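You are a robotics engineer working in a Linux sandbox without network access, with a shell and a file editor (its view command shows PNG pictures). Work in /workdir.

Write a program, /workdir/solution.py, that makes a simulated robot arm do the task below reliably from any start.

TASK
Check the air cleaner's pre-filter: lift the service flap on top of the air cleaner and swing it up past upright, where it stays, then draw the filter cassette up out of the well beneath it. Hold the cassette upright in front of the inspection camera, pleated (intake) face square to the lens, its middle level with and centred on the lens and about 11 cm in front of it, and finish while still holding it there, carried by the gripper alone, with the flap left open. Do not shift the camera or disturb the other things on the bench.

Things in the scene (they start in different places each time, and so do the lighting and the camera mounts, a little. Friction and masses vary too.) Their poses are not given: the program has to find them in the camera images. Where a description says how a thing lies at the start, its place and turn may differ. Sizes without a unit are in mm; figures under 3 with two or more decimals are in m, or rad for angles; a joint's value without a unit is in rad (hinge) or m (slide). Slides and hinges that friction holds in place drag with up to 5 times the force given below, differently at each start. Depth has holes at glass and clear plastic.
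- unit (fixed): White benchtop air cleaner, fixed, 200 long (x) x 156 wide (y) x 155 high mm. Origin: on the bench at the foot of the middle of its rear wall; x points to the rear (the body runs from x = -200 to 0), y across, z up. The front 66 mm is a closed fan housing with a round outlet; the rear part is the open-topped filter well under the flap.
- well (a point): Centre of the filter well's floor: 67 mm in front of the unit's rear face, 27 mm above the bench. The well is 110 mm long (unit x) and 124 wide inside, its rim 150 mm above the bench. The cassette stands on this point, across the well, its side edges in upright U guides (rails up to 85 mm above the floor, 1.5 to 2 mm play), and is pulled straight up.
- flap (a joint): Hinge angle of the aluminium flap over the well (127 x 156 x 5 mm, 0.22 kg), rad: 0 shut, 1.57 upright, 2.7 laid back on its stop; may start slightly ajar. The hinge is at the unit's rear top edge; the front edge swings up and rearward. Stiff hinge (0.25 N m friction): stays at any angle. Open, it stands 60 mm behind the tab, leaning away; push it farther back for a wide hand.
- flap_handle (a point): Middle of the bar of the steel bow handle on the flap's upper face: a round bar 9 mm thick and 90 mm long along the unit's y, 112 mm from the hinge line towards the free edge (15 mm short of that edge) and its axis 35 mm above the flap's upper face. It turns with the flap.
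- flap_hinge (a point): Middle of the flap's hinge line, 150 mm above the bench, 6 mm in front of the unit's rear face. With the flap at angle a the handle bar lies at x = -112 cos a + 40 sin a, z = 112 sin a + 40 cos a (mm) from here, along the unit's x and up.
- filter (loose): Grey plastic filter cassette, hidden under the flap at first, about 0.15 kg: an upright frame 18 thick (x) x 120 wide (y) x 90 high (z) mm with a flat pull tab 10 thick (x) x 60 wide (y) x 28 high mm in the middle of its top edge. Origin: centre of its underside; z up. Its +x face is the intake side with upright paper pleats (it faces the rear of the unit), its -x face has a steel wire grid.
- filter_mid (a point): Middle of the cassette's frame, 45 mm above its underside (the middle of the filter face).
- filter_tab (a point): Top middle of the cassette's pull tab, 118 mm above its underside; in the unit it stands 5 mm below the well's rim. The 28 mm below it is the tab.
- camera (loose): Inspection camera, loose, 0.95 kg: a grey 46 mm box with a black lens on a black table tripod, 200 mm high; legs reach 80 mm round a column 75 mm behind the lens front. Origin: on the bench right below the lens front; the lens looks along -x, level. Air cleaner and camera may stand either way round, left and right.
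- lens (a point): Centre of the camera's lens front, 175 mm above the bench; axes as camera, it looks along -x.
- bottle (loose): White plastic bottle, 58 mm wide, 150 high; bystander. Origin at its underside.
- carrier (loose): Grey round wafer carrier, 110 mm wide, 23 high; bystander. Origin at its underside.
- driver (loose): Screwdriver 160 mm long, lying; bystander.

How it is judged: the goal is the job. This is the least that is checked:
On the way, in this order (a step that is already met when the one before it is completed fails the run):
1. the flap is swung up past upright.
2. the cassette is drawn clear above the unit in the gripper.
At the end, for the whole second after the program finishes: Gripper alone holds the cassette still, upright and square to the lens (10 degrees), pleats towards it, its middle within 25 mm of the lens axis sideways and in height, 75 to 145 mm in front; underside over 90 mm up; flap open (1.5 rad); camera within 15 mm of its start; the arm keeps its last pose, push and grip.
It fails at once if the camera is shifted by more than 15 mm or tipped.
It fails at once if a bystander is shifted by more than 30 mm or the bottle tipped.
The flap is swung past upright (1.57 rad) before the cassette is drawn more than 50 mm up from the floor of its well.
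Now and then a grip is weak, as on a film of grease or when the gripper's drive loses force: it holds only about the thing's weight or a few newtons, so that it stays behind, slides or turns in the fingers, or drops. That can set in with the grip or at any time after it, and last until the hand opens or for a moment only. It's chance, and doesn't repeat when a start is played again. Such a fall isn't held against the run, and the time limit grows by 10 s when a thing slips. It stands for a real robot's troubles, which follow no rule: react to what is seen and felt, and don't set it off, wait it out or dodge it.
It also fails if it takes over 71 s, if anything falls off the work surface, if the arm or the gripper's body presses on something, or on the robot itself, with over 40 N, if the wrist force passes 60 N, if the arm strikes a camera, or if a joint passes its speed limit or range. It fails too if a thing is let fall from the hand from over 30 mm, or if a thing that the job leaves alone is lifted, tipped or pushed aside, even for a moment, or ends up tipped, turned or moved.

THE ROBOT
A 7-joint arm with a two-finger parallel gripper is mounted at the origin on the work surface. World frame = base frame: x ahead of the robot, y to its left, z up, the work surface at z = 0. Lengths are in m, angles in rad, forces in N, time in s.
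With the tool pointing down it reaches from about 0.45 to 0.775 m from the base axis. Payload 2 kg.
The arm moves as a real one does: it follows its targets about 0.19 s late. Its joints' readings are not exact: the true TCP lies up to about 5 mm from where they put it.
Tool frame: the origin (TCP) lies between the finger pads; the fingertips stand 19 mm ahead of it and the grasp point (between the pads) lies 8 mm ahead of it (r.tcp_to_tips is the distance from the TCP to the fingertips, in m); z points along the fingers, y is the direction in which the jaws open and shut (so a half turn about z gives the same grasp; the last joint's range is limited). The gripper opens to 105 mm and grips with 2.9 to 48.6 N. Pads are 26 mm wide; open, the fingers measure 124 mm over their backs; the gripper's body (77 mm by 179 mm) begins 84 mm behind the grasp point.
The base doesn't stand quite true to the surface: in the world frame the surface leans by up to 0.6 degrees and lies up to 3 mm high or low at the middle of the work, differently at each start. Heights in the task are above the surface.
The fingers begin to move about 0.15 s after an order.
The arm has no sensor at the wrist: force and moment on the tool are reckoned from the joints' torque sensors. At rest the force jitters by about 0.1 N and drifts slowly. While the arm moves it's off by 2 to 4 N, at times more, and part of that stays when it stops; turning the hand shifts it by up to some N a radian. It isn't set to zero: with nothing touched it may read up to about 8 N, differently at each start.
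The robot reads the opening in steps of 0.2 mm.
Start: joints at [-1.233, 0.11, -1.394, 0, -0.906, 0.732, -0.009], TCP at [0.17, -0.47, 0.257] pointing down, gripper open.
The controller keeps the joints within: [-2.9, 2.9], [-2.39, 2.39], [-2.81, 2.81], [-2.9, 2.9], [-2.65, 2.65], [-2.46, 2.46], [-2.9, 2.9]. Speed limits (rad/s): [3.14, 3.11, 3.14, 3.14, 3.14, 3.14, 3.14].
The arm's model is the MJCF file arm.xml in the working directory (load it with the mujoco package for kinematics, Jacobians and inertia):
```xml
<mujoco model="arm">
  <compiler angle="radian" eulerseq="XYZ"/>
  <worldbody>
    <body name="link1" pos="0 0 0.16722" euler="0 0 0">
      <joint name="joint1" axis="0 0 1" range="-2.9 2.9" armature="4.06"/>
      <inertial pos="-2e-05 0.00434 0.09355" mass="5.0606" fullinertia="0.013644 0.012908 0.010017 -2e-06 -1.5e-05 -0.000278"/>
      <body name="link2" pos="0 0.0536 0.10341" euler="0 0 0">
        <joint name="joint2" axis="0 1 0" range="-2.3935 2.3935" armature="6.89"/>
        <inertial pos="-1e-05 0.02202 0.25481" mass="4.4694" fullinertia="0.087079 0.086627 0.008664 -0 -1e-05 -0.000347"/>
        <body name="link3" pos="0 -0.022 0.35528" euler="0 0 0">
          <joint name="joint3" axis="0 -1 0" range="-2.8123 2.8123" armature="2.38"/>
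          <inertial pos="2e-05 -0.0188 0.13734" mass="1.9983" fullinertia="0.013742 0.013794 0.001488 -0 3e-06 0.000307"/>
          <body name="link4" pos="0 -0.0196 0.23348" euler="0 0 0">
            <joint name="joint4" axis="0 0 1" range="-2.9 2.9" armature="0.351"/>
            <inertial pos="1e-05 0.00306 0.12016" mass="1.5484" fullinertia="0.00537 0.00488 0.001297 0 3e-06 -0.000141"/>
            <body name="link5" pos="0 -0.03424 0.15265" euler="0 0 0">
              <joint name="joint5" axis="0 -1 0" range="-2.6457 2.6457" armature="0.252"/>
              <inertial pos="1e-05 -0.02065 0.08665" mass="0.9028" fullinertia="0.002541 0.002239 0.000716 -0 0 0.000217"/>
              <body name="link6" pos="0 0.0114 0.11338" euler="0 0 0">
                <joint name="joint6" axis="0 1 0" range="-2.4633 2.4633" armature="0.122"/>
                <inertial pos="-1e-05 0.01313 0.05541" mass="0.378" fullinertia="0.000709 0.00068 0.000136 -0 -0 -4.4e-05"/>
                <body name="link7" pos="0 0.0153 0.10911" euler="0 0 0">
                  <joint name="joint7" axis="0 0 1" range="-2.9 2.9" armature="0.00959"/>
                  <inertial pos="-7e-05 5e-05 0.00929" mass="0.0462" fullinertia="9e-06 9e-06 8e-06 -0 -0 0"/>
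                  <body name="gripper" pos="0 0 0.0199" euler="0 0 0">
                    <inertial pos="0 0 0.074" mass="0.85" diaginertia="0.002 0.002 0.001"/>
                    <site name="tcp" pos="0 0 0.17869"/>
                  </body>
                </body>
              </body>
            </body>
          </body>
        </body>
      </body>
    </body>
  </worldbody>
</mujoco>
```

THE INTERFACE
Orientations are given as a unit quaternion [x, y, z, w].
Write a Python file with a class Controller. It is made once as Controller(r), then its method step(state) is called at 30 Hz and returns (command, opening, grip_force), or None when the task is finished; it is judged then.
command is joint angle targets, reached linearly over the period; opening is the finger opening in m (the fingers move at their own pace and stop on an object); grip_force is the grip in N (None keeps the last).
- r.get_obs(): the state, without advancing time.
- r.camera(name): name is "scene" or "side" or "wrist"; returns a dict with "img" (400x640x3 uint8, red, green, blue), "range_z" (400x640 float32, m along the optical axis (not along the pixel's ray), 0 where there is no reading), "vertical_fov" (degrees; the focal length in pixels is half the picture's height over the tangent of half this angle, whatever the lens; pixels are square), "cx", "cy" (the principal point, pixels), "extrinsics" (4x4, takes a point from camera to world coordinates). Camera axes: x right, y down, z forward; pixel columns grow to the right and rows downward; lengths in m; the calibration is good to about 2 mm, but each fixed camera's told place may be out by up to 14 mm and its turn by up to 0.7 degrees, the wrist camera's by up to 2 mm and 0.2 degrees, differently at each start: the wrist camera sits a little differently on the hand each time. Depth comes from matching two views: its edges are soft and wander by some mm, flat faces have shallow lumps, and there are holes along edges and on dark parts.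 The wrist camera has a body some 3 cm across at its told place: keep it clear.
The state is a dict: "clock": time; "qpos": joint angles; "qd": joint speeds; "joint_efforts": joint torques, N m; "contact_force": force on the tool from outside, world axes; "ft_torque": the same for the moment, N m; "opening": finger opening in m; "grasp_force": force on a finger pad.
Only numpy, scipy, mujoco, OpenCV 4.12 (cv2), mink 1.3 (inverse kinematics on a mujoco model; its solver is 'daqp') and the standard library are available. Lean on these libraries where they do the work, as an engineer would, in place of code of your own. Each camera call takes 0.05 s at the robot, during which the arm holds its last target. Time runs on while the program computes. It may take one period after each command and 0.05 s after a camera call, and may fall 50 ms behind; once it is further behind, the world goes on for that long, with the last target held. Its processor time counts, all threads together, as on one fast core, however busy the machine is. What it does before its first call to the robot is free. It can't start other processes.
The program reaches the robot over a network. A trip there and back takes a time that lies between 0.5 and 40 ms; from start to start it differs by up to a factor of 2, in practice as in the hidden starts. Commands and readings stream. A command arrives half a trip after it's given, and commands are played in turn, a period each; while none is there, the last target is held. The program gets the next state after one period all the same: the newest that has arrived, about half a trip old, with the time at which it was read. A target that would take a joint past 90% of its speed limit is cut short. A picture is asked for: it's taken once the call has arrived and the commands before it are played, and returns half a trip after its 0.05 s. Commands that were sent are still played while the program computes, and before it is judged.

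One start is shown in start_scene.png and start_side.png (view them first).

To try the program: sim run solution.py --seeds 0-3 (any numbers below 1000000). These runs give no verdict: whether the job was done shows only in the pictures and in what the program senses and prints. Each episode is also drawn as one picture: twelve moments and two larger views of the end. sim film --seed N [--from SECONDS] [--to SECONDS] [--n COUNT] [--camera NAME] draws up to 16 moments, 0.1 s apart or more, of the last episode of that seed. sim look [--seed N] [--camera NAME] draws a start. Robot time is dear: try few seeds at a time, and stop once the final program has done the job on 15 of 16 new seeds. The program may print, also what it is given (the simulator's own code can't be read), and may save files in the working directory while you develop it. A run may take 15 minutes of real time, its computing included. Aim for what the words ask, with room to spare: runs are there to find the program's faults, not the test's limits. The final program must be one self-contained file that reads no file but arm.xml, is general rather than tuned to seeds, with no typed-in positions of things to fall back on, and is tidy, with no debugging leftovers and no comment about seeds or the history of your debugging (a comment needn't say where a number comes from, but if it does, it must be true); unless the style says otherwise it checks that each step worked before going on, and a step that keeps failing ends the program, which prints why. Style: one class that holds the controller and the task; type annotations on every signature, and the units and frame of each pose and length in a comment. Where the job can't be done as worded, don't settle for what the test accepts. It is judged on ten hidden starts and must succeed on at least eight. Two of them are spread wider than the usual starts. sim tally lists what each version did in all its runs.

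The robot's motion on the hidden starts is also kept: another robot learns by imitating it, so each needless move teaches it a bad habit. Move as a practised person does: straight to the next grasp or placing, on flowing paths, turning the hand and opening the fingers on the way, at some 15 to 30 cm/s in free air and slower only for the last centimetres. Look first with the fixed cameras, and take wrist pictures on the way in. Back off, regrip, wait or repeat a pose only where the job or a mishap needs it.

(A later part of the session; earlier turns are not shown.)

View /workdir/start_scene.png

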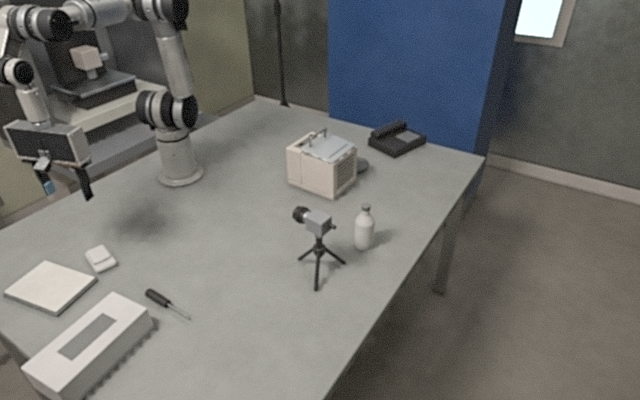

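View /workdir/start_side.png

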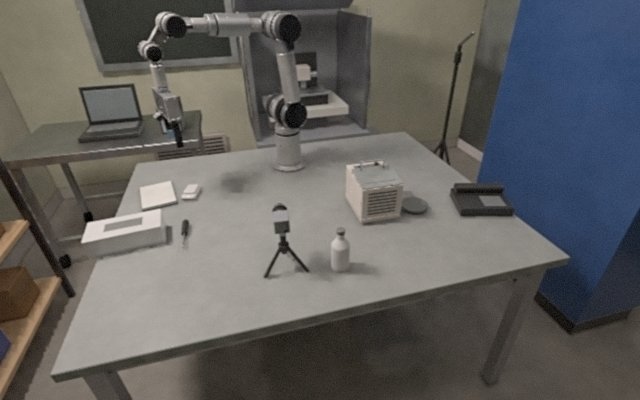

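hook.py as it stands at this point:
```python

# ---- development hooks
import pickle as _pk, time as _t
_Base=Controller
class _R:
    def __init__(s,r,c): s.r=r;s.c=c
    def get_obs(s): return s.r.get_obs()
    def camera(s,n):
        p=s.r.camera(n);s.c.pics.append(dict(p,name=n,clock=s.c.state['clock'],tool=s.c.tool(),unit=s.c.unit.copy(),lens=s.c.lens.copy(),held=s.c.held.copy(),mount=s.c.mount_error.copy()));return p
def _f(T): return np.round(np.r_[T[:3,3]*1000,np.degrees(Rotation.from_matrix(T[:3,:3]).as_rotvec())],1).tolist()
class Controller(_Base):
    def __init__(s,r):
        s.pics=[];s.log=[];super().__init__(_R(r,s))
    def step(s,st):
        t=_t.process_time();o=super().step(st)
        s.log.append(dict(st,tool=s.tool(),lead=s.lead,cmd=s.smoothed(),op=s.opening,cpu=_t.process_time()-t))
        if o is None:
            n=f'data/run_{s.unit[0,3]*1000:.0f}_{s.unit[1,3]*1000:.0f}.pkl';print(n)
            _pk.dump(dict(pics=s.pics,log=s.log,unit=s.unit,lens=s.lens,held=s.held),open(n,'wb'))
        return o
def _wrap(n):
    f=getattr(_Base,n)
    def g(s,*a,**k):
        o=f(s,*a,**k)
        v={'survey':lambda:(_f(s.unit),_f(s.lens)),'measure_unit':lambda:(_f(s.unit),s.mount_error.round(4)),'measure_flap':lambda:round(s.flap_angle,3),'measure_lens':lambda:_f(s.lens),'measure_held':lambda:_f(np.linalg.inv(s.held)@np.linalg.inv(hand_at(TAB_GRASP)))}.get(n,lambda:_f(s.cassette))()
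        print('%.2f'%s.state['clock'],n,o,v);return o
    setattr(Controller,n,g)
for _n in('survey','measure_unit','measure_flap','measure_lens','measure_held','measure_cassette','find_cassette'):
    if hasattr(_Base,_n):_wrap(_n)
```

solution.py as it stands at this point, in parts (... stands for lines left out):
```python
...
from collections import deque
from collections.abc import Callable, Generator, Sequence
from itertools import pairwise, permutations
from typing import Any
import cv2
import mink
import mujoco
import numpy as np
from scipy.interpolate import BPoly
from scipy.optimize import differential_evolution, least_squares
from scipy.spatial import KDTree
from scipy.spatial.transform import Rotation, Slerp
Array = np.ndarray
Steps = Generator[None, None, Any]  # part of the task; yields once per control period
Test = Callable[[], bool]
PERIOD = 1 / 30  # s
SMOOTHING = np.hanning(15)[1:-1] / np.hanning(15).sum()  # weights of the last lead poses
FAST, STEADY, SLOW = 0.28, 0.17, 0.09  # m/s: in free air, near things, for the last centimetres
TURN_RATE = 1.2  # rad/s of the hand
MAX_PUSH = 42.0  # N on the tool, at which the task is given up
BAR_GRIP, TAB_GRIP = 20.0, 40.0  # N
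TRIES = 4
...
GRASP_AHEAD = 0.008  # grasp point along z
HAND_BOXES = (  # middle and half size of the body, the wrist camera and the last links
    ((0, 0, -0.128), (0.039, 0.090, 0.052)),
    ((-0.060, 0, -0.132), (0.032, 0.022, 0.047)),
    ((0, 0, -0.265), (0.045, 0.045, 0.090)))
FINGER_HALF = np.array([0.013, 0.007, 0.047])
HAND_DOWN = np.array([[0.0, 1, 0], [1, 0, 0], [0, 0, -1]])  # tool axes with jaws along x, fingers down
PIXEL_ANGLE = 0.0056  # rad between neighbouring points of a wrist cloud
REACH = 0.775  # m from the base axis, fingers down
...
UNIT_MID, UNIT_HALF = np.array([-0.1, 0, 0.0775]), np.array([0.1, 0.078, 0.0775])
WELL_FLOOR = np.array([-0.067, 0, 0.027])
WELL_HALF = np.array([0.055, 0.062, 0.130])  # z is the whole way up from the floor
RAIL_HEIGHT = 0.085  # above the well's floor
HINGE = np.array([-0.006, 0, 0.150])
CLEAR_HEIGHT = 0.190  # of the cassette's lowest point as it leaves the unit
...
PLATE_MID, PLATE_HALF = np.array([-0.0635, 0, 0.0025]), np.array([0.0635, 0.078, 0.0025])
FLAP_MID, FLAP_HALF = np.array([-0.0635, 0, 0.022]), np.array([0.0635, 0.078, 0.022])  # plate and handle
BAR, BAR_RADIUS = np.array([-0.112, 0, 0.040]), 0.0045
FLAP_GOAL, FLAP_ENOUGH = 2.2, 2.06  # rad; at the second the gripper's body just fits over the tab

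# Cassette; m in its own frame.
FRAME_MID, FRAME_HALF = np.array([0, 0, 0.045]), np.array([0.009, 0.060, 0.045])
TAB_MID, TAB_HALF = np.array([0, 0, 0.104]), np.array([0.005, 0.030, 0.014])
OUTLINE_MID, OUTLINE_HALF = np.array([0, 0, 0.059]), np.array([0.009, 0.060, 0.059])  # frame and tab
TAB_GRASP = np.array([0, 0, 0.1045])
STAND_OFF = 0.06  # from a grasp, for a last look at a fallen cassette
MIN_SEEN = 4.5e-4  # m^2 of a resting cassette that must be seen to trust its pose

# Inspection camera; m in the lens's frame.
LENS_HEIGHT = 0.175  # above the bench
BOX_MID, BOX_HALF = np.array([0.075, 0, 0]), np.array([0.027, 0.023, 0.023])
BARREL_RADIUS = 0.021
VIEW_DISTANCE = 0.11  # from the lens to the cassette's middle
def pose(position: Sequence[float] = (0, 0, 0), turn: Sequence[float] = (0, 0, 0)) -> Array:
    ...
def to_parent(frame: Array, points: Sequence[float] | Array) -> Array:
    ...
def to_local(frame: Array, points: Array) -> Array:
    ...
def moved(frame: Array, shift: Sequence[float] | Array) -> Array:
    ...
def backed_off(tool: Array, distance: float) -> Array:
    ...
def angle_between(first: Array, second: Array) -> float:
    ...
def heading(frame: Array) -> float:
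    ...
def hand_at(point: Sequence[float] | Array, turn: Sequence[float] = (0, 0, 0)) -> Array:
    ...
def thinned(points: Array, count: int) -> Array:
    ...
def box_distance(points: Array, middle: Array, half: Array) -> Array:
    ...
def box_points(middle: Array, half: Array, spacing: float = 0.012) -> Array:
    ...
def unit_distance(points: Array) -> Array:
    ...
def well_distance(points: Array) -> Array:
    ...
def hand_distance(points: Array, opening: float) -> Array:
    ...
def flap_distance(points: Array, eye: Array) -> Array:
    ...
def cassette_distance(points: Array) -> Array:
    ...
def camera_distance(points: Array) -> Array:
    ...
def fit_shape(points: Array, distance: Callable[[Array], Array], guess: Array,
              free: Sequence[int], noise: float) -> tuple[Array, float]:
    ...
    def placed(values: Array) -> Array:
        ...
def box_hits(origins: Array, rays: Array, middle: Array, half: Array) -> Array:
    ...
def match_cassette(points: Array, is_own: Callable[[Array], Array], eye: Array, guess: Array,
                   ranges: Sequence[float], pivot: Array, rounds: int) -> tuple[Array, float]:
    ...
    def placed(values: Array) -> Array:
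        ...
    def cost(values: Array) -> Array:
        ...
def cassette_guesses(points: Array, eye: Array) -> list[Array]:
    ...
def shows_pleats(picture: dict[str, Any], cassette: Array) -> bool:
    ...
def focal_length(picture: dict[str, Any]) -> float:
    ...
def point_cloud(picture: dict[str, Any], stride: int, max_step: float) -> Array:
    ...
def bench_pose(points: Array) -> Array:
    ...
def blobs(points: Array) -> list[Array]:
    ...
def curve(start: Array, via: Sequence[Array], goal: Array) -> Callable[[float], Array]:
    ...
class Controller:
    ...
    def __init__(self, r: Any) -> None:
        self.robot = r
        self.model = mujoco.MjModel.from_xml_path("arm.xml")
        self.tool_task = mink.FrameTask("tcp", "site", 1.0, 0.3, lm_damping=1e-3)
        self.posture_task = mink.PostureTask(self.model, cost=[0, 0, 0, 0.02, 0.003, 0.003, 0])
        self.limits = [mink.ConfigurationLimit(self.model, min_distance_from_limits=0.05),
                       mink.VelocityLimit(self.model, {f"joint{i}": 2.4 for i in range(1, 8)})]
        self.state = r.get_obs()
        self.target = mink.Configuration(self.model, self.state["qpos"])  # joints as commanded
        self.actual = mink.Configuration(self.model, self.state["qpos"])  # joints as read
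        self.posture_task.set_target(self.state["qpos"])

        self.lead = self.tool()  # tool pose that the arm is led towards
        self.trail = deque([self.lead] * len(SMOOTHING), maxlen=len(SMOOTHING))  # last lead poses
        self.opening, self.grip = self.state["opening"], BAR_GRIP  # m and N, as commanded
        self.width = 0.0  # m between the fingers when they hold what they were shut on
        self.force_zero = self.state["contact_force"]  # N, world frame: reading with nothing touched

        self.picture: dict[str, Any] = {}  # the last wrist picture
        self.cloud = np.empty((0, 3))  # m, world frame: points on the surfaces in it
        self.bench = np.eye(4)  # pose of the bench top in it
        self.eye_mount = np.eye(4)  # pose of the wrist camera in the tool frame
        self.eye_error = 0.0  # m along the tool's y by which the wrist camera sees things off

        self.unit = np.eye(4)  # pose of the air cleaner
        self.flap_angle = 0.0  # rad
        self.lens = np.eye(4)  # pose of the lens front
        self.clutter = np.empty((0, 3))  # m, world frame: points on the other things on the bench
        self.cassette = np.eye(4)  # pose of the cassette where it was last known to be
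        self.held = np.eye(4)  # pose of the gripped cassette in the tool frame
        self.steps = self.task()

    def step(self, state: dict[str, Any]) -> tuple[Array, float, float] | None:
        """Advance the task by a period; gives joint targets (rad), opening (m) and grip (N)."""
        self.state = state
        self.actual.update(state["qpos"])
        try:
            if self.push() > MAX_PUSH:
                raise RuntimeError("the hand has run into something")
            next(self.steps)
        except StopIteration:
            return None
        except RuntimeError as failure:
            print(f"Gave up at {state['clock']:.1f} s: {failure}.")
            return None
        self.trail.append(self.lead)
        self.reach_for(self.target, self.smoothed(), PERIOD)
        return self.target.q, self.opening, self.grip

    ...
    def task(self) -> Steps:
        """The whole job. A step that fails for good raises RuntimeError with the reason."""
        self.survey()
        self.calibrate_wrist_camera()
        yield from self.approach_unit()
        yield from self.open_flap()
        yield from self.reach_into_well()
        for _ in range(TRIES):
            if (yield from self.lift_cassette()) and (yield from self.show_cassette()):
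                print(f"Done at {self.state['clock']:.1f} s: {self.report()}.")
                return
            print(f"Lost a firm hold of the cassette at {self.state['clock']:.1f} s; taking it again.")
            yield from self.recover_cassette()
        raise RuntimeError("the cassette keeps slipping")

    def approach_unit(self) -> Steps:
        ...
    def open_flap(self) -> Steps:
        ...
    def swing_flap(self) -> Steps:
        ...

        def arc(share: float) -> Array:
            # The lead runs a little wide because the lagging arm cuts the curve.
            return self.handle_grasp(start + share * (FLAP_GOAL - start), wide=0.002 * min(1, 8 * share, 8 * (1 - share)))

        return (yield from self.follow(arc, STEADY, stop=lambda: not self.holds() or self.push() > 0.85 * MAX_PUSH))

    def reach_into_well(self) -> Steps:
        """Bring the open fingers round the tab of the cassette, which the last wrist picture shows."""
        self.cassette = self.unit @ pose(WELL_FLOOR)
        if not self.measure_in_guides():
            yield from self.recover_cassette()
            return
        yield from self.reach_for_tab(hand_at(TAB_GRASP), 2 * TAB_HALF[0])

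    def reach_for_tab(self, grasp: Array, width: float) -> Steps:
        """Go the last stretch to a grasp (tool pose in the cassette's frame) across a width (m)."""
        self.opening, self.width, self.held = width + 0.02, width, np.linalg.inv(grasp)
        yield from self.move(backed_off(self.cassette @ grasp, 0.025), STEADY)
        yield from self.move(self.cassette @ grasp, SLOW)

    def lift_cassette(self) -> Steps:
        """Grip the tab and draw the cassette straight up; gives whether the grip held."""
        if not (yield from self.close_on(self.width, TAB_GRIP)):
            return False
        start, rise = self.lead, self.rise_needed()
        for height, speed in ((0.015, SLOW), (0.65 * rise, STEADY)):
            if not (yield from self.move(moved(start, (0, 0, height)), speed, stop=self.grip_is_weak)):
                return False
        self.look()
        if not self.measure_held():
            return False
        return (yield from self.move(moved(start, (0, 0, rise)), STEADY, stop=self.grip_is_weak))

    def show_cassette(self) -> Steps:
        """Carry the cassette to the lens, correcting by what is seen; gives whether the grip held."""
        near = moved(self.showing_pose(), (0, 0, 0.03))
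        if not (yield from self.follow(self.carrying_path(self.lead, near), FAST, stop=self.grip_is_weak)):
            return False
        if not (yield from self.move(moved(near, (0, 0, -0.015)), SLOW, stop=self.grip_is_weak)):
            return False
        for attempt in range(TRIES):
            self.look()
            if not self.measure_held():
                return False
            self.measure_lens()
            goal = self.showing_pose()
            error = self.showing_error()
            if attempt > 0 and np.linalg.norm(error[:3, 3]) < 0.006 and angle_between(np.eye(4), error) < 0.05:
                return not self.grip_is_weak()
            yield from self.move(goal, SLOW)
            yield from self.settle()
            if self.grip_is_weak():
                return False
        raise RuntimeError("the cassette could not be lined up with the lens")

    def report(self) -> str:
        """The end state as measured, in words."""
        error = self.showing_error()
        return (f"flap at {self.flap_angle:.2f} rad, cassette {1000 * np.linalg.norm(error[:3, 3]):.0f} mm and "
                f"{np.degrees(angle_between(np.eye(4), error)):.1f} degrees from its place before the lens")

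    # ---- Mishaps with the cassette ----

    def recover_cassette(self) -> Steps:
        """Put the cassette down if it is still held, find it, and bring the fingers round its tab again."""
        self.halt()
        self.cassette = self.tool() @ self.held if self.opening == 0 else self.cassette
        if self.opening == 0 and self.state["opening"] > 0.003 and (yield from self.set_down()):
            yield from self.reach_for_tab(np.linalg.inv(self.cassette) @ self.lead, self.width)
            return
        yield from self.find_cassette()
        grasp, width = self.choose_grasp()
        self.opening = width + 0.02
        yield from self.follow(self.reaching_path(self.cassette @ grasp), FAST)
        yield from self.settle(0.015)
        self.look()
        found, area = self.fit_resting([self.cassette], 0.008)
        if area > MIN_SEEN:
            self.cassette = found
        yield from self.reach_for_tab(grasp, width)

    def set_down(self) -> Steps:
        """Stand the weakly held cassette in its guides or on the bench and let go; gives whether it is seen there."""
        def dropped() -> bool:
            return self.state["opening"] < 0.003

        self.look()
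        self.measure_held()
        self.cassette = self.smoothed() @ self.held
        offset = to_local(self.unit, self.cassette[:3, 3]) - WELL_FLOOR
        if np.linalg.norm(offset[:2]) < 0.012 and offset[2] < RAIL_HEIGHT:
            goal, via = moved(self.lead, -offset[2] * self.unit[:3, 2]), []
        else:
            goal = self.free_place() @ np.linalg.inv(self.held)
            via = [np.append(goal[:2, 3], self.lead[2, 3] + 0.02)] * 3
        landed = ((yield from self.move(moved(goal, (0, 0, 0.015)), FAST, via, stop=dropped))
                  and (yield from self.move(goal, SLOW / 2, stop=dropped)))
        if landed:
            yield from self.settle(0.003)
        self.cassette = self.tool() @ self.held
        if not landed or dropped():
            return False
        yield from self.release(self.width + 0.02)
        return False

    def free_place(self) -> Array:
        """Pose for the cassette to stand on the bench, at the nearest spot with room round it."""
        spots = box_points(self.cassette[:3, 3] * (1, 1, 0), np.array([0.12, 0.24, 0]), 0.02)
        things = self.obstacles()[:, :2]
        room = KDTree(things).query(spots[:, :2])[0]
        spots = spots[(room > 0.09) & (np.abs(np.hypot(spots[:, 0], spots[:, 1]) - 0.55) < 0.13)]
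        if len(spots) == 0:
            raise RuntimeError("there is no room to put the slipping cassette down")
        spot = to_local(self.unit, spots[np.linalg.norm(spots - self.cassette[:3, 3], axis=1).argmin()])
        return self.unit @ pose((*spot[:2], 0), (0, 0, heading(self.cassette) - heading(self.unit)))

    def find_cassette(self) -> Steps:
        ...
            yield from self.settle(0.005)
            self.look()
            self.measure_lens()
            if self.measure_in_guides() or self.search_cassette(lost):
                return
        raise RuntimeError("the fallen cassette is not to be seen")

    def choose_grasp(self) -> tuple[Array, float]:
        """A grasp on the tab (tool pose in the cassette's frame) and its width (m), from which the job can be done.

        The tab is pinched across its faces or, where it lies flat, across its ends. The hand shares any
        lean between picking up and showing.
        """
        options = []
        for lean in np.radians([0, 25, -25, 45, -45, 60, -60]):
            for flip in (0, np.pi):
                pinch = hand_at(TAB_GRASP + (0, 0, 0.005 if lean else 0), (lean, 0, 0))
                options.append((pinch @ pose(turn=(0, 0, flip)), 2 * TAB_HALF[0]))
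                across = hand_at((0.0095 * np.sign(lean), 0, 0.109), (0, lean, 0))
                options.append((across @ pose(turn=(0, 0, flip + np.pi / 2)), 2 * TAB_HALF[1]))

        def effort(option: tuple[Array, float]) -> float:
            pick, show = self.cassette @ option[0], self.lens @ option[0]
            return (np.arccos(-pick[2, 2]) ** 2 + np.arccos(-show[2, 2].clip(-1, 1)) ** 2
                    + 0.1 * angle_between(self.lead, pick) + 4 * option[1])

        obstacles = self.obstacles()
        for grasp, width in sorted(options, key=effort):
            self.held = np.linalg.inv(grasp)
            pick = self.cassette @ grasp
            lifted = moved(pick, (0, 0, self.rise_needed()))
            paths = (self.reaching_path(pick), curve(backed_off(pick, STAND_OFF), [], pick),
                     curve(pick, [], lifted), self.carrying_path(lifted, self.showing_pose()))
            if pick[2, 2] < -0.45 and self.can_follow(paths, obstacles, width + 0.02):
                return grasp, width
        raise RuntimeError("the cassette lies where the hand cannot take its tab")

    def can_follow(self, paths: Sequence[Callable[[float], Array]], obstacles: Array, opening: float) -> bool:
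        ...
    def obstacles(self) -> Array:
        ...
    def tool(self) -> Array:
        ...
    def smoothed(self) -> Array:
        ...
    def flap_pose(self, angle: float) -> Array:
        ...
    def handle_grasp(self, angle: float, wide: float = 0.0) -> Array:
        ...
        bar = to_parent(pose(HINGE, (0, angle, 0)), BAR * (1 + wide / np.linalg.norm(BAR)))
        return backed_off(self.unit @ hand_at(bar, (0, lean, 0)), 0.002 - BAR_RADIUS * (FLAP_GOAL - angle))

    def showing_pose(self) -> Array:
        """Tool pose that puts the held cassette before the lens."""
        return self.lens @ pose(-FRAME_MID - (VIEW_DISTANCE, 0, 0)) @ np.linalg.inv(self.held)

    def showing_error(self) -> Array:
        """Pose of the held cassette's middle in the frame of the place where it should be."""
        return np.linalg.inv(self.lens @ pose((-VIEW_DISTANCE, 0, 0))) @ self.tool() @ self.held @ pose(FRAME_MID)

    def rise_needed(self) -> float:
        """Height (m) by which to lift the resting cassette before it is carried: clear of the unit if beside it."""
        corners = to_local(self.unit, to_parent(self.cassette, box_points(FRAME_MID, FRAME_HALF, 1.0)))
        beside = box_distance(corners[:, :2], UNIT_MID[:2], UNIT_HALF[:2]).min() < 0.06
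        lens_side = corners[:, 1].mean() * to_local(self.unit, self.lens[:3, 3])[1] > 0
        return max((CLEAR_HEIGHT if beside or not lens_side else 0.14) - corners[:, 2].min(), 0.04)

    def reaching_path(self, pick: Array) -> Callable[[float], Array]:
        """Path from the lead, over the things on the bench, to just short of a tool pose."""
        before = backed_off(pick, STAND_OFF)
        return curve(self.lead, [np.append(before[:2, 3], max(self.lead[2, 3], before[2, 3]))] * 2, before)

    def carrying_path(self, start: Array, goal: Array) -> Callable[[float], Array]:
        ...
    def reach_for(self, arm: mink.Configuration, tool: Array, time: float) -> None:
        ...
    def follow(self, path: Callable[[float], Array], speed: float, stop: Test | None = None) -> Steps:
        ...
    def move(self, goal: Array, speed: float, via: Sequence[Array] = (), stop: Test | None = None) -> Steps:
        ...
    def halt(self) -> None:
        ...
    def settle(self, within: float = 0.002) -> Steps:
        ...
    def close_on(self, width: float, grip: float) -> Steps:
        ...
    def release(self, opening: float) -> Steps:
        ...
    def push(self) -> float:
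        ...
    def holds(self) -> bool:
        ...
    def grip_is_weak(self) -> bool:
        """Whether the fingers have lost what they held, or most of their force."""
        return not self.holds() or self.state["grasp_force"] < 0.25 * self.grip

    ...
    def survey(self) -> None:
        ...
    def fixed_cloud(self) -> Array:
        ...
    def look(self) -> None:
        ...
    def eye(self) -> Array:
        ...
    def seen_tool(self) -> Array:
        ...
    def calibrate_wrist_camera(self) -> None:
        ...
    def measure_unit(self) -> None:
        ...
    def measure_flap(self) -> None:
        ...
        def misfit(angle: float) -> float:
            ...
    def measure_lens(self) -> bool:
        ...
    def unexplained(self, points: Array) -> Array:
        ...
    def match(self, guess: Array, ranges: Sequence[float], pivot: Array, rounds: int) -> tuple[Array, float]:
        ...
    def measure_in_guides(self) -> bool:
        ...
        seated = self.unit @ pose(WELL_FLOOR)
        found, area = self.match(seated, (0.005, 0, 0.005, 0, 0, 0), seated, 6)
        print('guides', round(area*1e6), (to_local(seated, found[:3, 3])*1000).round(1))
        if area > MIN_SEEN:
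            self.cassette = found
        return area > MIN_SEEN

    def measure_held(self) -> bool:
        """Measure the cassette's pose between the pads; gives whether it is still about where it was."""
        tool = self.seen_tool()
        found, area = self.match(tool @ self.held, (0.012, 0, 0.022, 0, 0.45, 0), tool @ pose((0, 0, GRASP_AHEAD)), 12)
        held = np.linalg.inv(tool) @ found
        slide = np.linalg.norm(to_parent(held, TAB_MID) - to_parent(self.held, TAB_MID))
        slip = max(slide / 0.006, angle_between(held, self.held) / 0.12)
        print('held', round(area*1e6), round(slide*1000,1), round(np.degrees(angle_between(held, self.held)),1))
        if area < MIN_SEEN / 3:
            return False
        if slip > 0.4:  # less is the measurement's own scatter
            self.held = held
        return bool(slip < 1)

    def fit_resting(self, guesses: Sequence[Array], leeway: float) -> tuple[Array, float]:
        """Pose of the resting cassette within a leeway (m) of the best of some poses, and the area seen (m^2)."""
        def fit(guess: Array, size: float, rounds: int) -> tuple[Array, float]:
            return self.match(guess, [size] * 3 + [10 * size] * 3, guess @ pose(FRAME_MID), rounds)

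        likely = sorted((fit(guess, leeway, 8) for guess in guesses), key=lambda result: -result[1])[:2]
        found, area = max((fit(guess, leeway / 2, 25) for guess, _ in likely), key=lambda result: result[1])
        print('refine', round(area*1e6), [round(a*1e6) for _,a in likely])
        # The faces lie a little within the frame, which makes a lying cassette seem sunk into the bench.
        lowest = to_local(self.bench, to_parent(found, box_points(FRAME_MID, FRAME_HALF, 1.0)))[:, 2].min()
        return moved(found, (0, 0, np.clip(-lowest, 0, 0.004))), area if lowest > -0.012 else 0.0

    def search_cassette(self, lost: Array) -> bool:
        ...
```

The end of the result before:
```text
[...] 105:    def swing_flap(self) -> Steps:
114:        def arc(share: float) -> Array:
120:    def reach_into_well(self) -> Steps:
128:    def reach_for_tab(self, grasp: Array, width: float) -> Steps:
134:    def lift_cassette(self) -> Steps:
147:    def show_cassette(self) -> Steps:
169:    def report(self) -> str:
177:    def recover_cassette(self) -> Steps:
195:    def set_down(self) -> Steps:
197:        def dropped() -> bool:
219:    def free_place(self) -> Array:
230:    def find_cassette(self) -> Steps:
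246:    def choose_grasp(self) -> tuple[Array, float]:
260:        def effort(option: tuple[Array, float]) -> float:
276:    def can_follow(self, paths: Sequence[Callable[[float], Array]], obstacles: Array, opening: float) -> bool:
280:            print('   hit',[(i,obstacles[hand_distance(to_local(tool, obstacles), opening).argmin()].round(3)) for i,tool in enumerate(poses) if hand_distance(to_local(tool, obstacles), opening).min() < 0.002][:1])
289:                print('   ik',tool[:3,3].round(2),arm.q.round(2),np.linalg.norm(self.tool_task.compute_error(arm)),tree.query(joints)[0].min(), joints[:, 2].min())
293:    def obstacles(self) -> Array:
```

```bash
cd /workdir; python - <<'E'
import re
s=open('solution.py').read()
s=re.sub(r"\n +print\('(guides|held|refine|  blob|   hit|   ik)'.*","",s)
a=s.index('    def reach_into_well');b=s.index('    def free_place')
s=s[:a]+'''    def reach_for_tab(self, grasp: Array, width: float) -> Steps:
        """Go the last stretch to a grasp (tool pose in the cassette's frame) across a width (m)."""
        self.opening, self.width, self.held = width + 0.02, width, np.linalg.inv(grasp)
        goal = self.cassette @ grasp
        if np.linalg.norm(goal[:3, 3] - self.lead[:3, 3]) > 0.035:
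            yield from self.move(backed_off(goal, 0.025), STEADY)
        yield from self.move(goal, SLOW)

    def lift_cassette(self) -> Steps:
        """Grip the tab and draw the cassette straight up; gives whether the grip held."""
        if not (yield from self.close_on(self.width, TAB_GRIP)):
            yield from self.release(self.width + 0.02)
            return False
        start, rise = self.lead, self.rise_needed(self.cassette)
        for height, speed in ((0.015, SLOW), (0.65 * rise, STEADY)):
            if not (yield from self.move(moved(start, (0, 0, height)), speed, stop=self.grip_is_weak)):
                return False
        self.look()
        if self.measure_slide() > 0.006:
            return False
        return (yield from self.move(moved(start, (0, 0, rise)), STEADY, stop=self.grip_is_weak))

    def show_cassette(self) -> Steps:
        """Carry the cassette to the lens, correcting by what is seen; gives whether the grip held."""
        near = moved(self.showing_pose(), (0, 0, 0.03))
        if not ((yield from self.follow(self.carrying_path(self.lead, near), FAST, stop=self.grip_is_weak))
                and (yield from self.move(moved(near, (0, 0, -0.02)), SLOW, stop=self.grip_is_weak))):
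            return False
        self.look()
        self.measure_lens()
        if self.measure_slide() > 0.011:
            return False
        for _ in range(TRIES):
            yield from self.move(self.showing_pose(), SLOW)
            yield from self.settle()
            self.look()
            self.measure_lens()
            if self.measure_slide() > 0.0045 or self.grip_is_weak():
                return False
            distance, angle = self.showing_error()
            if distance < 0.007 and angle < 0.06 and self.weak_periods == 0:
                return True
        raise RuntimeError("the cassette could not be lined up with the lens")

    # ---- Mishaps with the cassette ----

    def recover_cassette(self) -> Steps:
        """Put the cassette down if it is still held, find it, and bring the fingers round its tab again."""
        self.halt()
        yield from self.settle(0.005)
        at_rest = self.opening > 0 or (yield from self.set_down())
        yield from self.release(self.width + 0.02)
        self.look()
        if self.measure_in_guides():
            yield from self.reach_for_tab(hand_at(TAB_GRASP), 2 * TAB_HALF[0])
            return
        if at_rest:
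            yield from self.move(backed_off(self.lead, STAND_OFF), STEADY)
        else:
            yield from self.find_cassette()
        grasp, width = self.choose_grasp()
        self.opening = width + 0.02
        yield from self.follow(self.reaching_path(self.cassette @ grasp), FAST)
        yield from self.settle(0.015)
        self.look()
        found, area = self.fit_resting([self.cassette], 0.008)
        if area > MIN_SEEN:
            self.cassette = found
        yield from self.reach_for_tab(grasp, width)

    def set_down(self) -> Steps:
        """Lower the weakly held cassette to where it came from or onto the bench; gives False if it has dropped."""
        def dropped() -> bool:
            return self.state["opening"] < 0.003

        rest, legs = self.cassette, []
        if not dropped():
            self.look()
            self.measure_slide()
            carried = self.lead @ self.held
            offset = carried[:3, 3] - rest[:3, 3]
            if np.linalg.norm(offset[:2]) < 0.012 and offset[2] < RAIL_HEIGHT:
                goal = moved(self.lead, (0, 0, -offset[2]))
            else:
                goal = self.free_place(carried) @ np.linalg.inv(self.held)
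                if np.linalg.norm(goal[:2, 3] - self.lead[:2, 3]) > 0.03:
                    high = self.lead[2, 3] + self.rise_needed(carried)
                    legs = [(moved(tool, (0, 0, high - tool[2, 3])), FAST) for tool in (self.lead, goal)]
            legs += [(moved(goal, (0, 0, np.clip(self.lead[2, 3] - goal[2, 3], 0, 0.012))), FAST), (goal, SLOW / 2)]
        for tool, speed in legs:
            yield from self.move(tool, speed, stop=dropped)
        yield from self.settle(0.003)
        self.cassette = self.tool() @ self.held
        return not dropped()

'''+s[b:]
s=s.replace('''    def free_place(self) -> Array:
        """Pose for the cassette to stand on the bench, at the nearest spot with room round it."""''','''    def free_place(self, carried: Array) -> Array:
        """Pose for the cassette to stand on the bench, at the spot with room round it that is nearest its pose."""''')
a=s.index('        spots = box_points');b=s.index('    def choose_grasp')
s=s[:a]+'''        spots = box_points(carried[:3, 3] * (1, 1, 0), np.array([0.12, 0.24, 0]), 0.02)
        room = KDTree(self.obstacles()[:, :2]).query(spots[:, :2])[0]
        spots = spots[(room > 0.085) & (np.abs(np.hypot(spots[:, 0], spots[:, 1]) - 0.55) < 0.13)]
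        if len(spots) == 0:
            raise RuntimeError("there is no room to put the slipping cassette down")
        spot = spots[np.linalg.norm(spots - carried[:3, 3], axis=1).argmin()]
        return self.bench @ pose(spot, (0, 0, heading(carried)))

    def find_cassette(self) -> Steps:
        """Look down on where the cassette was lost, and further round if need be, until it is seen."""
        lost = self.cassette
        for sideways, height in ((0.06, 0.31), (0.18, 0.34), (-0.09, 0.34)):
            view = pose((*lost[:2, 3], height), (0, 0, heading(self.lens))) @ hand_at((0, sideways, 0))
            yield from self.move(view, FAST, via=[np.append(self.lead[:2, 3], height)] * 2)
            yield from self.settle(0.005)
            self.look()
            self.measure_lens()
            if self.measure_in_guides() or self.search_cassette(lost):
                return
        raise RuntimeError("the fallen cassette is not to be seen")

'''+s[b:]
s=s.replace('''        yield from self.reach_into_well()
''','''        self.cassette = self.unit @ pose(WELL_FLOOR)
        if not self.measure_in_guides():
            yield from self.find_cassette()
        yield from self.reach_for_tab(hand_at(TAB_GRASP), 2 * TAB_HALF[0])
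''')
s=s.replace('''                print(f"Done at {self.state['clock']:.1f} s: {self.report()}.")
''','''                distance, angle = self.showing_error()
                print(f"Done at {self.state['clock']:.1f} s: flap at {self.flap_angle:.2f} rad, cassette "
                      f"{1000 * distance:.0f} mm and {np.degrees(angle):.1f} degrees from its place before the lens.")
''')
a=s.index('    def showing_error');b=s.index('    def reaching_path')
s=s[:a]+'''    def showing_error(self) -> tuple[float, float]:
        """Distance (m) and angle (rad) of the held cassette's middle from where it should be."""
        middle, goal = self.tool() @ self.held @ pose(FRAME_MID), self.lens @ pose((-VIEW_DISTANCE, 0, 0))
        return float(np.linalg.norm(middle[:3, 3] - goal[:3, 3])), angle_between(middle, goal)

    def rise_needed(self, cassette: Array) -> float:
        """Height (m) by which to lift the cassette from a pose before carrying it: over the unit if that is near."""
        corners = to_local(self.unit, to_parent(cassette, box_points(FRAME_MID, FRAME_HALF, 1.0)))
        beside = box_distance(corners[:, :2], UNIT_MID[:2], UNIT_HALF[:2]).min() < 0.06
        lens_side = corners[:, 1].mean() * to_local(self.unit, self.lens[:3, 3])[1] > 0
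        return max((CLEAR_HEIGHT if beside or not lens_side else 0.13) - corners[:, 2].min(), 0.0)

'''+s[b:]
s=s.replace('self.rise_needed())','self.rise_needed(self.cassette))').replace('60, -60])','60, -60, 75, -75])')
a=s.index('    def measure_held');b=s.index('    def fit_resting')
s=s[:a]+'''    def measure_slide(self) -> float:
        """Measure the cassette's pose between the pads; gives how far (m) its tab has slid or turned, inf if unseen."""
        tool = self.seen_tool()
        found, area = self.match(tool @ self.held, (0.012, 0, 0.022, 0, 0.45, 0), tool @ pose((0, 0, GRASP_AHEAD)), 12)
        if area < MIN_SEEN / 2:
            return np.inf
        held, corners = np.linalg.inv(tool) @ found, box_points(TAB_MID, TAB_HALF, 1.0)
        slide = float(np.linalg.norm(to_parent(held, corners) - to_parent(self.held, corners), axis=1).max())
        if slide > 0.002:  # less is the measurement's own scatter
            self.held = held
        return slide

'''+s[b:]
s=s.replace('MIN_SEEN = 4.5e-4','MIN_SEEN = 3.5e-4')
s=s.replace('''or most of their force."""
        return not self.holds() or self.state["grasp_force"] < 0.25 * self.grip''','''or their force for more than a moment."""
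        return not self.holds() or self.weak_periods > 10''')
s=s.replace('''        self.force_zero =''','''        self.weak_periods = 0  # for how long the pads have pressed well under the commanded grip
        self.force_zero =''')
s=s.replace('''        self.actual.update(state["qpos"])
''','''        self.actual.update(state["qpos"])
        self.weak_periods = self.weak_periods + 1 if state["grasp_force"] < 0.6 * self.grip else 0
''')
open('solution.py','w').write(s)
h=open('hook.py').read().replace("'measure_held'","'measure_slide'").replace("'measure_cassette','find_cassette'","'measure_in_guides','search_cassette','fit_resting','choose_grasp'").replace("n,o,v)","n,(_f(o[0]),round(o[1],5)) if type(o) is tuple else o if o is None else round(float(o),4),v)").replace("_f(np.linalg.inv(s.held)@np.linalg.inv(hand_at(TAB_GRASP)))","_f(hand_at((0,0,0))@s.held@pose(TAB_GRASP))")
open('hook.py','w').write(h)
E
cat solution.py hook.py > dev.py; sim run dev.py --seeds 20-22 | grep -v drawn
```

```text
seed 20: stopped at 0.05 s: the program stopped with an error, or used up its computing time (0.05 s)
  peaks (forces smoothed over 0.04 s; joint_speed as a share of its limit): {'wrist_N': 0.0, 'joint_speed': 0.0}
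  printed:
    Traceback (most recent call last):
      File "/workdir/dev.py", line 929, in step
        t=_t.process_time();o=super().step(st)
                              ~~~~~~~~~~~~^^^^
      File "/workdir/dev.py", line 359, in step
        next(self.steps)
        ~~~~^^^^^^^^^^^^
      File "/workdir/dev.py", line 373, in task
        self.survey()
        ~~~~~~~~~~~^^
      File "/workdir/dev.py", line 938, in g
        o=f(s,*a,**k)
      File "/workdir/dev.py", line 747, in survey
        points = self.fixed_cloud()
      File "/workdir/dev.py", line 773, in fixed_cloud
        points = point_cloud(self.robot.camera(name), stride=1, max_step=np.inf)
                             ~~~~~~~~~~~~~~~~~^^^^^^
      File "/workdir/dev.py", line 923, in camera
        p=s.r.camera(n);s.c.pics.append(dict(p,name=n,clock=s.c.state['clock'],tool=s.c.tool(),unit=s.c.unit.copy(),lens=s.c.lens.copy(),held=s.c.held.copy(),mount=s.c.mount_error.copy()));return p
                                                                                                                                                                    ^^^^^^^^^^^^^^^
    AttributeError: 'Controller' object has no attribute 'mount_error'
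seed 21: stopped at 0.05 s: the program stopped with an error, or used up its computing time (0.05 s)
  peaks (forces smoothed over 0.04 s; joint_speed as a share of its limit): {'wrist_N': 0.01, 'joint_speed': 0.0}
  printed:
    Traceback (most recent call last):
      File "/workdir/dev.py", line 929, in step
        t=_t.process_time();o=super().step(st)
                              ~~~~~~~~~~~~^^^^
      File "/workdir/dev.py", line 359, in step
        next(self.steps)
        ~~~~^^^^^^^^^^^^
      File "/workdir/dev.py", line 373, in task
        self.survey()
        ~~~~~~~~~~~^^
      File "/workdir/dev.py", line 938, in g
        o=f(s,*a,**k)
      File "/workdir/dev.py", line 747, in survey
        points = self.fixed_cloud()
      File "/workdir/dev.py", line 773, in fixed_cloud
        points = point_cloud(self.robot.camera(name), stride=1, max_step=np.inf)
                             ~~~~~~~~~~~~~~~~~^^^^^^
      File "/workdir/dev.py", line 923, in camera
        p=s.r.camera(n);s.c.pics.append(dict(p,name=n,clock=s.c.state['clock'],tool=s.c.tool(),unit=s.c.unit.copy(),lens=s.c.lens.copy(),held=s.c.held.copy(),mount=s.c.mount_error.copy()));return p
                                                                                                                                                                    ^^^^^^^^^^^^^^^
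    AttributeError: 'Controller' object has no attribute 'mount_error'
seed 22: stopped at 0.05 s: the program stopped with an error, or used up its computing time (0.05 s)
  peaks (forces smoothed over 0.04 s; joint_speed as a share of its limit): {'wrist_N': 0.01, 'joint_speed': 0.0}
  printed:
    Traceback (most recent call last):
      File "/workdir/dev.py", line 929, in step
        t=_t.process_time();o=super().step(st)
                              ~~~~~~~~~~~~^^^^
      File "/workdir/dev.py", line 359, in step
        next(self.steps)
        ~~~~^^^^^^^^^^^^
      File "/workdir/dev.py", line 373, in task
        self.survey()
        ~~~~~~~~~~~^^
      File "/workdir/dev.py", line 938, in g
        o=f(s,*a,**k)
      File "/workdir/dev.py", line 747, in survey
        points = self.fixed_cloud()
      File "/workdir/dev.py", line 773, in fixed_cloud
        points = point_cloud(self.robot.camera(name), stride=1, max_step=np.inf)
                             ~~~~~~~~~~~~~~~~~^^^^^^
      File "/workdir/dev.py", line 923, in camera
        p=s.r.camera(n);s.c.pics.append(dict(p,name=n,clock=s.c.state['clock'],tool=s.c.tool(),unit=s.c.unit.copy(),lens=s.c.lens.copy(),held=s.c.held.copy(),mount=s.c.mount_error.copy()));return p
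                                                                                                                                                                    ^^^^^^^^^^^^^^^
    AttributeError: 'Controller' object has no attribute 'mount_error'
3 run
```

```bash
cd /workdir; sed -i 's/,mount=s.c.mount_error.copy()//' hook.py; cat >> hook.py <<'E'

FAULT=None
_step=Controller.step
def _fstep(s,st):
    o=_step(s,st)
    if o is None or not FAULT: return o
    q,op,g=o;kind,trig,dur=FAULT;p=to_local(s.unit,s.tool()[:3,3])
    if not hasattr(s,'f0') and op==0 and s.holds() and trig(s,p): s.f0=st['clock'];s.fon=True;print('FAULT at',s.f0,p.round(3))
    if getattr(s,'fon',False):
        if op>0 or st['clock']>s.f0+dur: s.fon=False
        elif kind=='open': op=s.width+.008
        elif kind=='weak': g=3.
    return q,op,g
Controller.step=_fstep
E
wc -l solution.py; grep -o "def [a-z_]*" solution.py | sort | uniq -d; cat solution.py hook.py > dev.py; sim run dev.py --seeds 20-22 | grep -v drawn
```

```text
914 solution.py
def placed
seed 20: stopped at 1.84 s: the program stopped with an error, or used up its computing time (1.84 s)
  peaks (forces smoothed over 0.04 s; joint_speed as a share of its limit): {'wrist_N': 0.99, 'joint_speed': 0.25}
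  printed:
    Traceback (most recent call last):
      File "/workdir/dev.py", line 948, in _fstep
        o=_step(s,st)
      File "/workdir/dev.py", line 929, in step
        t=_t.process_time();o=super().step(st)
                              ~~~~~~~~~~~~^^^^
      File "/workdir/dev.py", line 359, in step
        next(self.steps)
        ~~~~^^^^^^^^^^^^
      File "/workdir/dev.py", line 375, in task
        yield from self.approach_unit()
      File "/workdir/dev.py", line 400, in approach_unit
        self.measure_unit()
        ~~~~~~~~~~~~~~~~~^^
      File "/workdir/dev.py", line 939, in g
        v={'survey':lambda:(_f(s.unit),_f(s.lens)),'measure_unit':lambda:(_f(s.unit),s.mount_error.round(4)),'measure_flap':lambda:round(s.flap_angle,3),'measure_lens':lambda:_f(s.lens),'measure_slide':lambda:_f(hand_at((0,0,0))@s.held@pose(TAB_GRASP))}.get(n,lambda:_f(s.cassette))()
      File "/workdir/dev.py", line 939, in <lambda>
        v={'survey':lambda:(_f(s.unit),_f(s.lens)),'measure_unit':lambda:(_f(s.unit),s.mount_error.round(4)),'measure_flap':lambda:round(s.flap_angle,3),'measure_lens':lambda:_f(s.lens),'measure_slide':lambda:_f(hand_at((0,0,0))@s.held@pose(TAB_GRASP))}.get(n,lambda:_f(s.cassette))()
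                                                                                     ^^^^^^^^^^^^^
    AttributeError: 'Controller' object has no attribute 'mount_error'
    0.00 survey None ([613.3, -239.5, 0.0, 0.0, 0.0, 0.4], [604.0, 85.7, 175.0, 0.0, 0.0, 15.4])
    1.79 measure_flap None 0.01
seed 21: stopped at 3.18 s: the program stopped with an error, or used up its computing time (3.18 s)
  peaks (forces smoothed over 0.04 s; joint_speed as a share of its limit): {'wrist_N': 0.96, 'joint_speed': 0.3}
  printed:
    Traceback (most recent call last):
      File "/workdir/dev.py", line 948, in _fstep
        o=_step(s,st)
      File "/workdir/dev.py", line 929, in step
        t=_t.process_time();o=super().step(st)
                              ~~~~~~~~~~~~^^^^
      File "/workdir/dev.py", line 359, in step
        next(self.steps)
        ~~~~^^^^^^^^^^^^
      File "/workdir/dev.py", line 375, in task
        yield from self.approach_unit()
      File "/workdir/dev.py", line 400, in approach_unit
        self.measure_unit()
        ~~~~~~~~~~~~~~~~~^^
      File "/workdir/dev.py", line 939, in g
        v={'survey':lambda:(_f(s.unit),_f(s.lens)),'measure_unit':lambda:(_f(s.unit),s.mount_error.round(4)),'measure_flap':lambda:round(s.flap_angle,3),'measure_lens':lambda:_f(s.lens),'measure_slide':lambda:_f(hand_at((0,0,0))@s.held@pose(TAB_GRASP))}.get(n,lambda:_f(s.cassette))()
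      File "/workdir/dev.py", line 939, in <lambda>
        v={'survey':lambda:(_f(s.unit),_f(s.lens)),'measure_unit':lambda:(_f(s.unit),s.mount_error.round(4)),'measure_flap':lambda:round(s.flap_angle,3),'measure_lens':lambda:_f(s.lens),'measure_slide':lambda:_f(hand_at((0,0,0))@s.held@pose(TAB_GRASP))}.get(n,lambda:_f(s.cassette))()
                                                                                     ^^^^^^^^^^^^^
    AttributeError: 'Controller' object has no attribute 'mount_error'
    0.00 survey None ([624.1, 207.5, 0.0, 0.0, 0.0, -14.0], [615.0, -149.0, 175.0, 0.0, 0.0, -14.9])
    3.12 measure_flap None 0.03
seed 22: stopped at 1.97 s: the program stopped with an error, or used up its computing time (1.97 s)
  peaks (forces smoothed over 0.04 s; joint_speed as a share of its limit): {'wrist_N': 0.95, 'joint_speed': 0.24}
  printed:
    Traceback (most recent call last):
      File "/workdir/dev.py", line 948, in _fstep
        o=_step(s,st)
      File "/workdir/dev.py", line 929, in step
        t=_t.process_time();o=super().step(st)
                              ~~~~~~~~~~~~^^^^
      File "/workdir/dev.py", line 359, in step
        next(self.steps)
        ~~~~^^^^^^^^^^^^
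      File "/workdir/dev.py", line 375, in task
        yield from self.approach_unit()
      File "/workdir/dev.py", line 400, in approach_unit
        self.measure_unit()
        ~~~~~~~~~~~~~~~~~^^
      File "/workdir/dev.py", line 939, in g
        v={'survey':lambda:(_f(s.unit),_f(s.lens)),'measure_unit':lambda:(_f(s.unit),s.mount_error.round(4)),'measure_flap':lambda:round(s.flap_angle,3),'measure_lens':lambda:_f(s.lens),'measure_slide':lambda:_f(hand_at((0,0,0))@s.held@pose(TAB_GRASP))}.get(n,lambda:_f(s.cassette))()
      File "/workdir/dev.py", line 939, in <lambda>
        v={'survey':lambda:(_f(s.unit),_f(s.lens)),'measure_unit':lambda:(_f(s.unit),s.mount_error.round(4)),'measure_flap':lambda:round(s.flap_angle,3),'measure_lens':lambda:_f(s.lens),'measure_slide':lambda:_f(hand_at((0,0,0))@s.held@pose(TAB_GRASP))}.get(n,lambda:_f(s.cassette))()
                                                                                     ^^^^^^^^^^^^^
    AttributeError: 'Controller' object has no attribute 'mount_error'
    0.00 survey None ([601.1, -156.3, 0.0, 0.0, 0.0, 4.6], [611.1, 201.1, 175.0, 0.0, 0.0, 8.4])
    1.93 measure_flap None 0.035
3 run
```

```bash
cd /workdir; sed -i 's/s.mount_error.round(4)/round(s.eye_error,4)/' hook.py; cat solution.py hook.py > dev.py; sim run dev.py --seeds 20 | grep -v drawn
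```

```text
seed 20: ran (12.48 s)
  peaks (forces smoothed over 0.04 s; joint_speed as a share of its limit): {'wrist_N': 20.14, 'joint_speed': 0.52}
  printed:
    0.00 survey None ([613.3, -239.5, 0.0, 0.0, 0.0, 0.4], [604.0, 85.7, 175.0, 0.0, 0.0, 15.4])
    1.79 measure_flap None 0.01
    1.79 measure_unit None ([602.9, -232.9, 0.7, 0.2, -0.1, 0.2], -0.0013)
    6.41 measure_flap None 2.165
    6.41 measure_in_guides 1.0 [534.8, -233.2, 26.8, 0.2, -0.1, 0.2]
    8.53 measure_slide 0.0031 [0.0, 0.2, 2.8, 0.7, -0.0, 0.0]
    10.24 measure_lens 1.0 [594.1, 94.4, 172.9, 0.0, 0.0, 16.9]
    10.24 measure_slide 0.0022 [0.0, 0.4, 1.5, -0.9, -0.0, -0.0]
    11.12 measure_lens 1.0 [593.7, 94.1, 172.7, 0.0, 0.0, 16.7]
    11.12 measure_slide 0.0012 [0.0, 0.4, 1.5, -0.9, -0.0, -0.0]
    Done at 11.1 s: flap at 2.17 rad, cassette 2 mm and 0.3 degrees from its place before the lens.
    data/run_603_-233.pkl
1 run
```

```bash
cd /workdir; sed -i 's/TAB_GRASP = np.array(\[0, 0, 0.1045\])/TAB_GRASP = np.array([0, 0, 0.1055])/; s/(0, 0, 0.005 if lean else 0)/(0, 0, 0.004 if lean else 0)/' solution.py; cat > ft.sh <<'E'
cat solution.py hook.py > dev.py; echo "FAULT=$2" >> dev.py; sim run dev.py --seeds $1 | grep -v -e survey -e measure_unit -e '^1 run'
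E
sh ft.sh 21 "('open',lambda s,p:s.width<.0095 and p[2]>.215,.4)"; sh ft.sh 22 "('open',lambda s,p:s.width>.0095 and p[2]>.142,.5)"; sh ft.sh 23 "('weak',lambda s,p:s.width>.0095 and p[2]>.25,9)";  sh ft.sh 24 "('open',lambda s,p:s.width>.0095 and abs(p[1])>.15,.3)"
```

```text
seed 21: ran (17.22 s)
  peaks (forces smoothed over 0.04 s; joint_speed as a share of its limit): {'wrist_N': 14.09, 'joint_speed': 0.51}
  printed:
    3.12 measure_flap None 0.03
    FAULT at 5.0417 [-0.107  0.002  0.217]
    6.34 measure_flap None 0.715
    The flap stayed at 0.71 rad; taking the handle again.
    10.43 measure_flap None 2.13
    10.43 measure_in_guides 1.0 [558.0, 223.4, 27.8, -0.3, 1.1, -14.7]
    12.55 measure_slide 0.0017 [0.0, 0.0, 0.0, 0.0, 0.0, 0.0]
    14.43 measure_lens 1.0 [616.2, -149.2, 174.2, 0.0, 0.0, -15.3]
    14.43 measure_slide 0.0017 [0.0, 0.0, 0.0, 0.0, 0.0, 0.0]
    15.15 measure_lens 1.0 [616.3, -149.7, 174.4, 0.0, 0.0, -13.1]
    15.15 measure_slide 0.0024 [0.0, 1.1, 1.6, 0.9, -0.0, 0.0]
    15.88 measure_lens 1.0 [616.6, -149.4, 174.4, 0.0, 0.0, -13.4]
    15.88 measure_slide 0.0011 [0.0, 1.1, 1.6, 0.9, -0.0, 0.0]
    Done at 15.9 s: flap at 2.13 rad, cassette 2 mm and 0.3 degrees from its place before the lens.
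    data/run_624_206.pkl
seed 21 drawn, picture: /workdir/pics/film_42_21.png
seed 22: ran (9.22 s)
  peaks (forces smoothed over 0.04 s; joint_speed as a share of its limit): {'wrist_N': 64.17, 'joint_speed': 0.45}
  printed:
    1.93 measure_flap None 0.035
    6.47 measure_flap None 2.15
    6.47 measure_in_guides 1.0 [537.4, -165.4, 24.6, 0.2, 0.5, 4.9]
    FAULT at 8.225 [-0.068  0.     0.142]
    Lost a firm hold of the cassette at 8.4 s; taking it again.
    8.62 measure_slide inf [0.0, 0.0, 0.0, 0.0, 0.0, 0.0]
    Gave up at 9.2 s: the hand has run into something.
    data/run_605_-159.pkl
seed 22 drawn, picture: /workdir/pics/film_43_22.png
seed 23: ran (19.43 s)
  peaks (forces smoothed over 0.04 s; joint_speed as a share of its limit): {'wrist_N': 21.37, 'joint_speed': 0.48}
  printed:
    3.16 measure_flap None 0.06
    7.64 measure_flap None 2.145
    7.64 measure_in_guides 1.0 [553.2, 227.0, 28.0, -0.1, 0.3, -14.1]
    9.77 measure_slide 0.0016 [0.0, 0.0, 0.0, 0.0, 0.0, 0.0]
    FAULT at 10.2167 [-0.068 -0.001  0.251]
    Lost a firm hold of the cassette at 10.6 s; taking it again.
    10.85 measure_slide 0.0031 [0.0, 0.3, -2.8, -0.5, 0.0, -0.0]
    12.77 measure_in_guides 0.0 [531.1, 56.7, 4.2, -0.1, 0.1, -13.9]
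    13.18 choose_grasp ([0.0, 0.0, 113.5, 127.3, 127.3, 0.0], np.float64(0.01)) [531.1, 56.7, 4.2, -0.1, 0.1, -13.9]
    13.52 fit_resting ([532.5, 59.5, 2.8, 0.6, 0.9, -15.9], 0.00062) [531.1, 56.7, 4.2, -0.1, 0.1, -13.9]
    15.54 measure_slide 0.0015 [0.0, 0.0, 0.0, 0.0, 0.0, 0.0]
    17.36 measure_lens 1.0 [588.1, -263.6, 177.4, 0.0, 0.0, -8.8]
    17.36 measure_slide 0.002 [0.0, 0.0, 0.0, 0.0, 0.0, 0.0]
    18.07 measure_lens 1.0 [588.5, -263.9, 177.6, 0.0, 0.0, -10.0]
    18.07 measure_slide 0.001 [0.0, 0.0, 0.0, 0.0, 0.0, 0.0]
    Done at 18.1 s: flap at 2.15 rad, cassette 2 mm and 1.1 degrees from its place before the lens.
    data/run_619_210.pkl
seed 23 drawn, picture: /workdir/pics/film_44_23.png
seed 24: ran (14.42 s, 0.53 s of it while the program computed)
  peaks (forces smoothed over 0.04 s; joint_speed as a share of its limit): {'wrist_N': 12.04, 'joint_speed': 0.53}
  printed:
    1.86 measure_flap None 0.0
    6.44 measure_flap None 2.155
    6.44 measure_in_guides 1.0 [543.7, -195.0, 22.8, 0.9, -0.1, -0.3]
    8.56 measure_slide 0.002 [0.0, 0.0, 0.0, 0.0, 0.0, 0.0]
    FAULT at 9.875 [-0.086  0.155  0.312]
    Lost a firm hold of the cassette at 10.1 s; taking it again.
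    10.38 measure_slide inf [0.0, 0.0, 0.0, 0.0, 0.0, 0.0]
    10.66 measure_in_guides 0.0 [513.3, 61.4, 193.4, 0.6, -0.2, -6.0]
    11.51 measure_lens 0.0 [589.1, 286.1, 171.2, 0.0, 0.0, -14.0]
    11.51 measure_in_guides 0.0 [513.3, 61.4, 193.4, 0.6, -0.2, -6.0]
    11.51 fit_resting ([518.1, 136.9, 76.2, 119.2, -2.8, -5.4], 0.0) [513.3, 61.4, 193.4, 0.6, -0.2, -6.0]
    11.51 fit_resting ([728.3, 28.0, 16.8, -1.1, 9.2, -9.5], -0.00228) [513.3, 61.4, 193.4, 0.6, -0.2, -6.0]
    11.51 search_cassette 0.0 [513.3, 61.4, 193.4, 0.6, -0.2, -6.0]
    12.81 measure_lens 1.0 [588.9, 292.4, 174.0, 0.0, 0.0, -17.6]
    12.81 measure_in_guides 0.0 [513.3, 61.4, 193.4, 0.6, -0.2, -6.0]
    12.81 fit_resting ([508.8, 37.4, 72.6, -115.2, 6.0, 3.6], 0.0) [513.3, 61.4, 193.4, 0.6, -0.2, -6.0]
    12.81 fit_resting ([732.4, -22.3, 134.2, -158.9, 29.0, 14.8], 0.00162) [513.3, 61.4, 193.4, 0.6, -0.2, -6.0]
    12.81 search_cassette 1.0 [732.4, -22.3, 134.2, -30.1, -164.9, -26.4]
    Gave up at 12.8 s: the cassette lies where the hand cannot take its tab.
    data/run_612_-195.pkl
seed 24 drawn, picture: /workdir/pics/film_45_24.png
```

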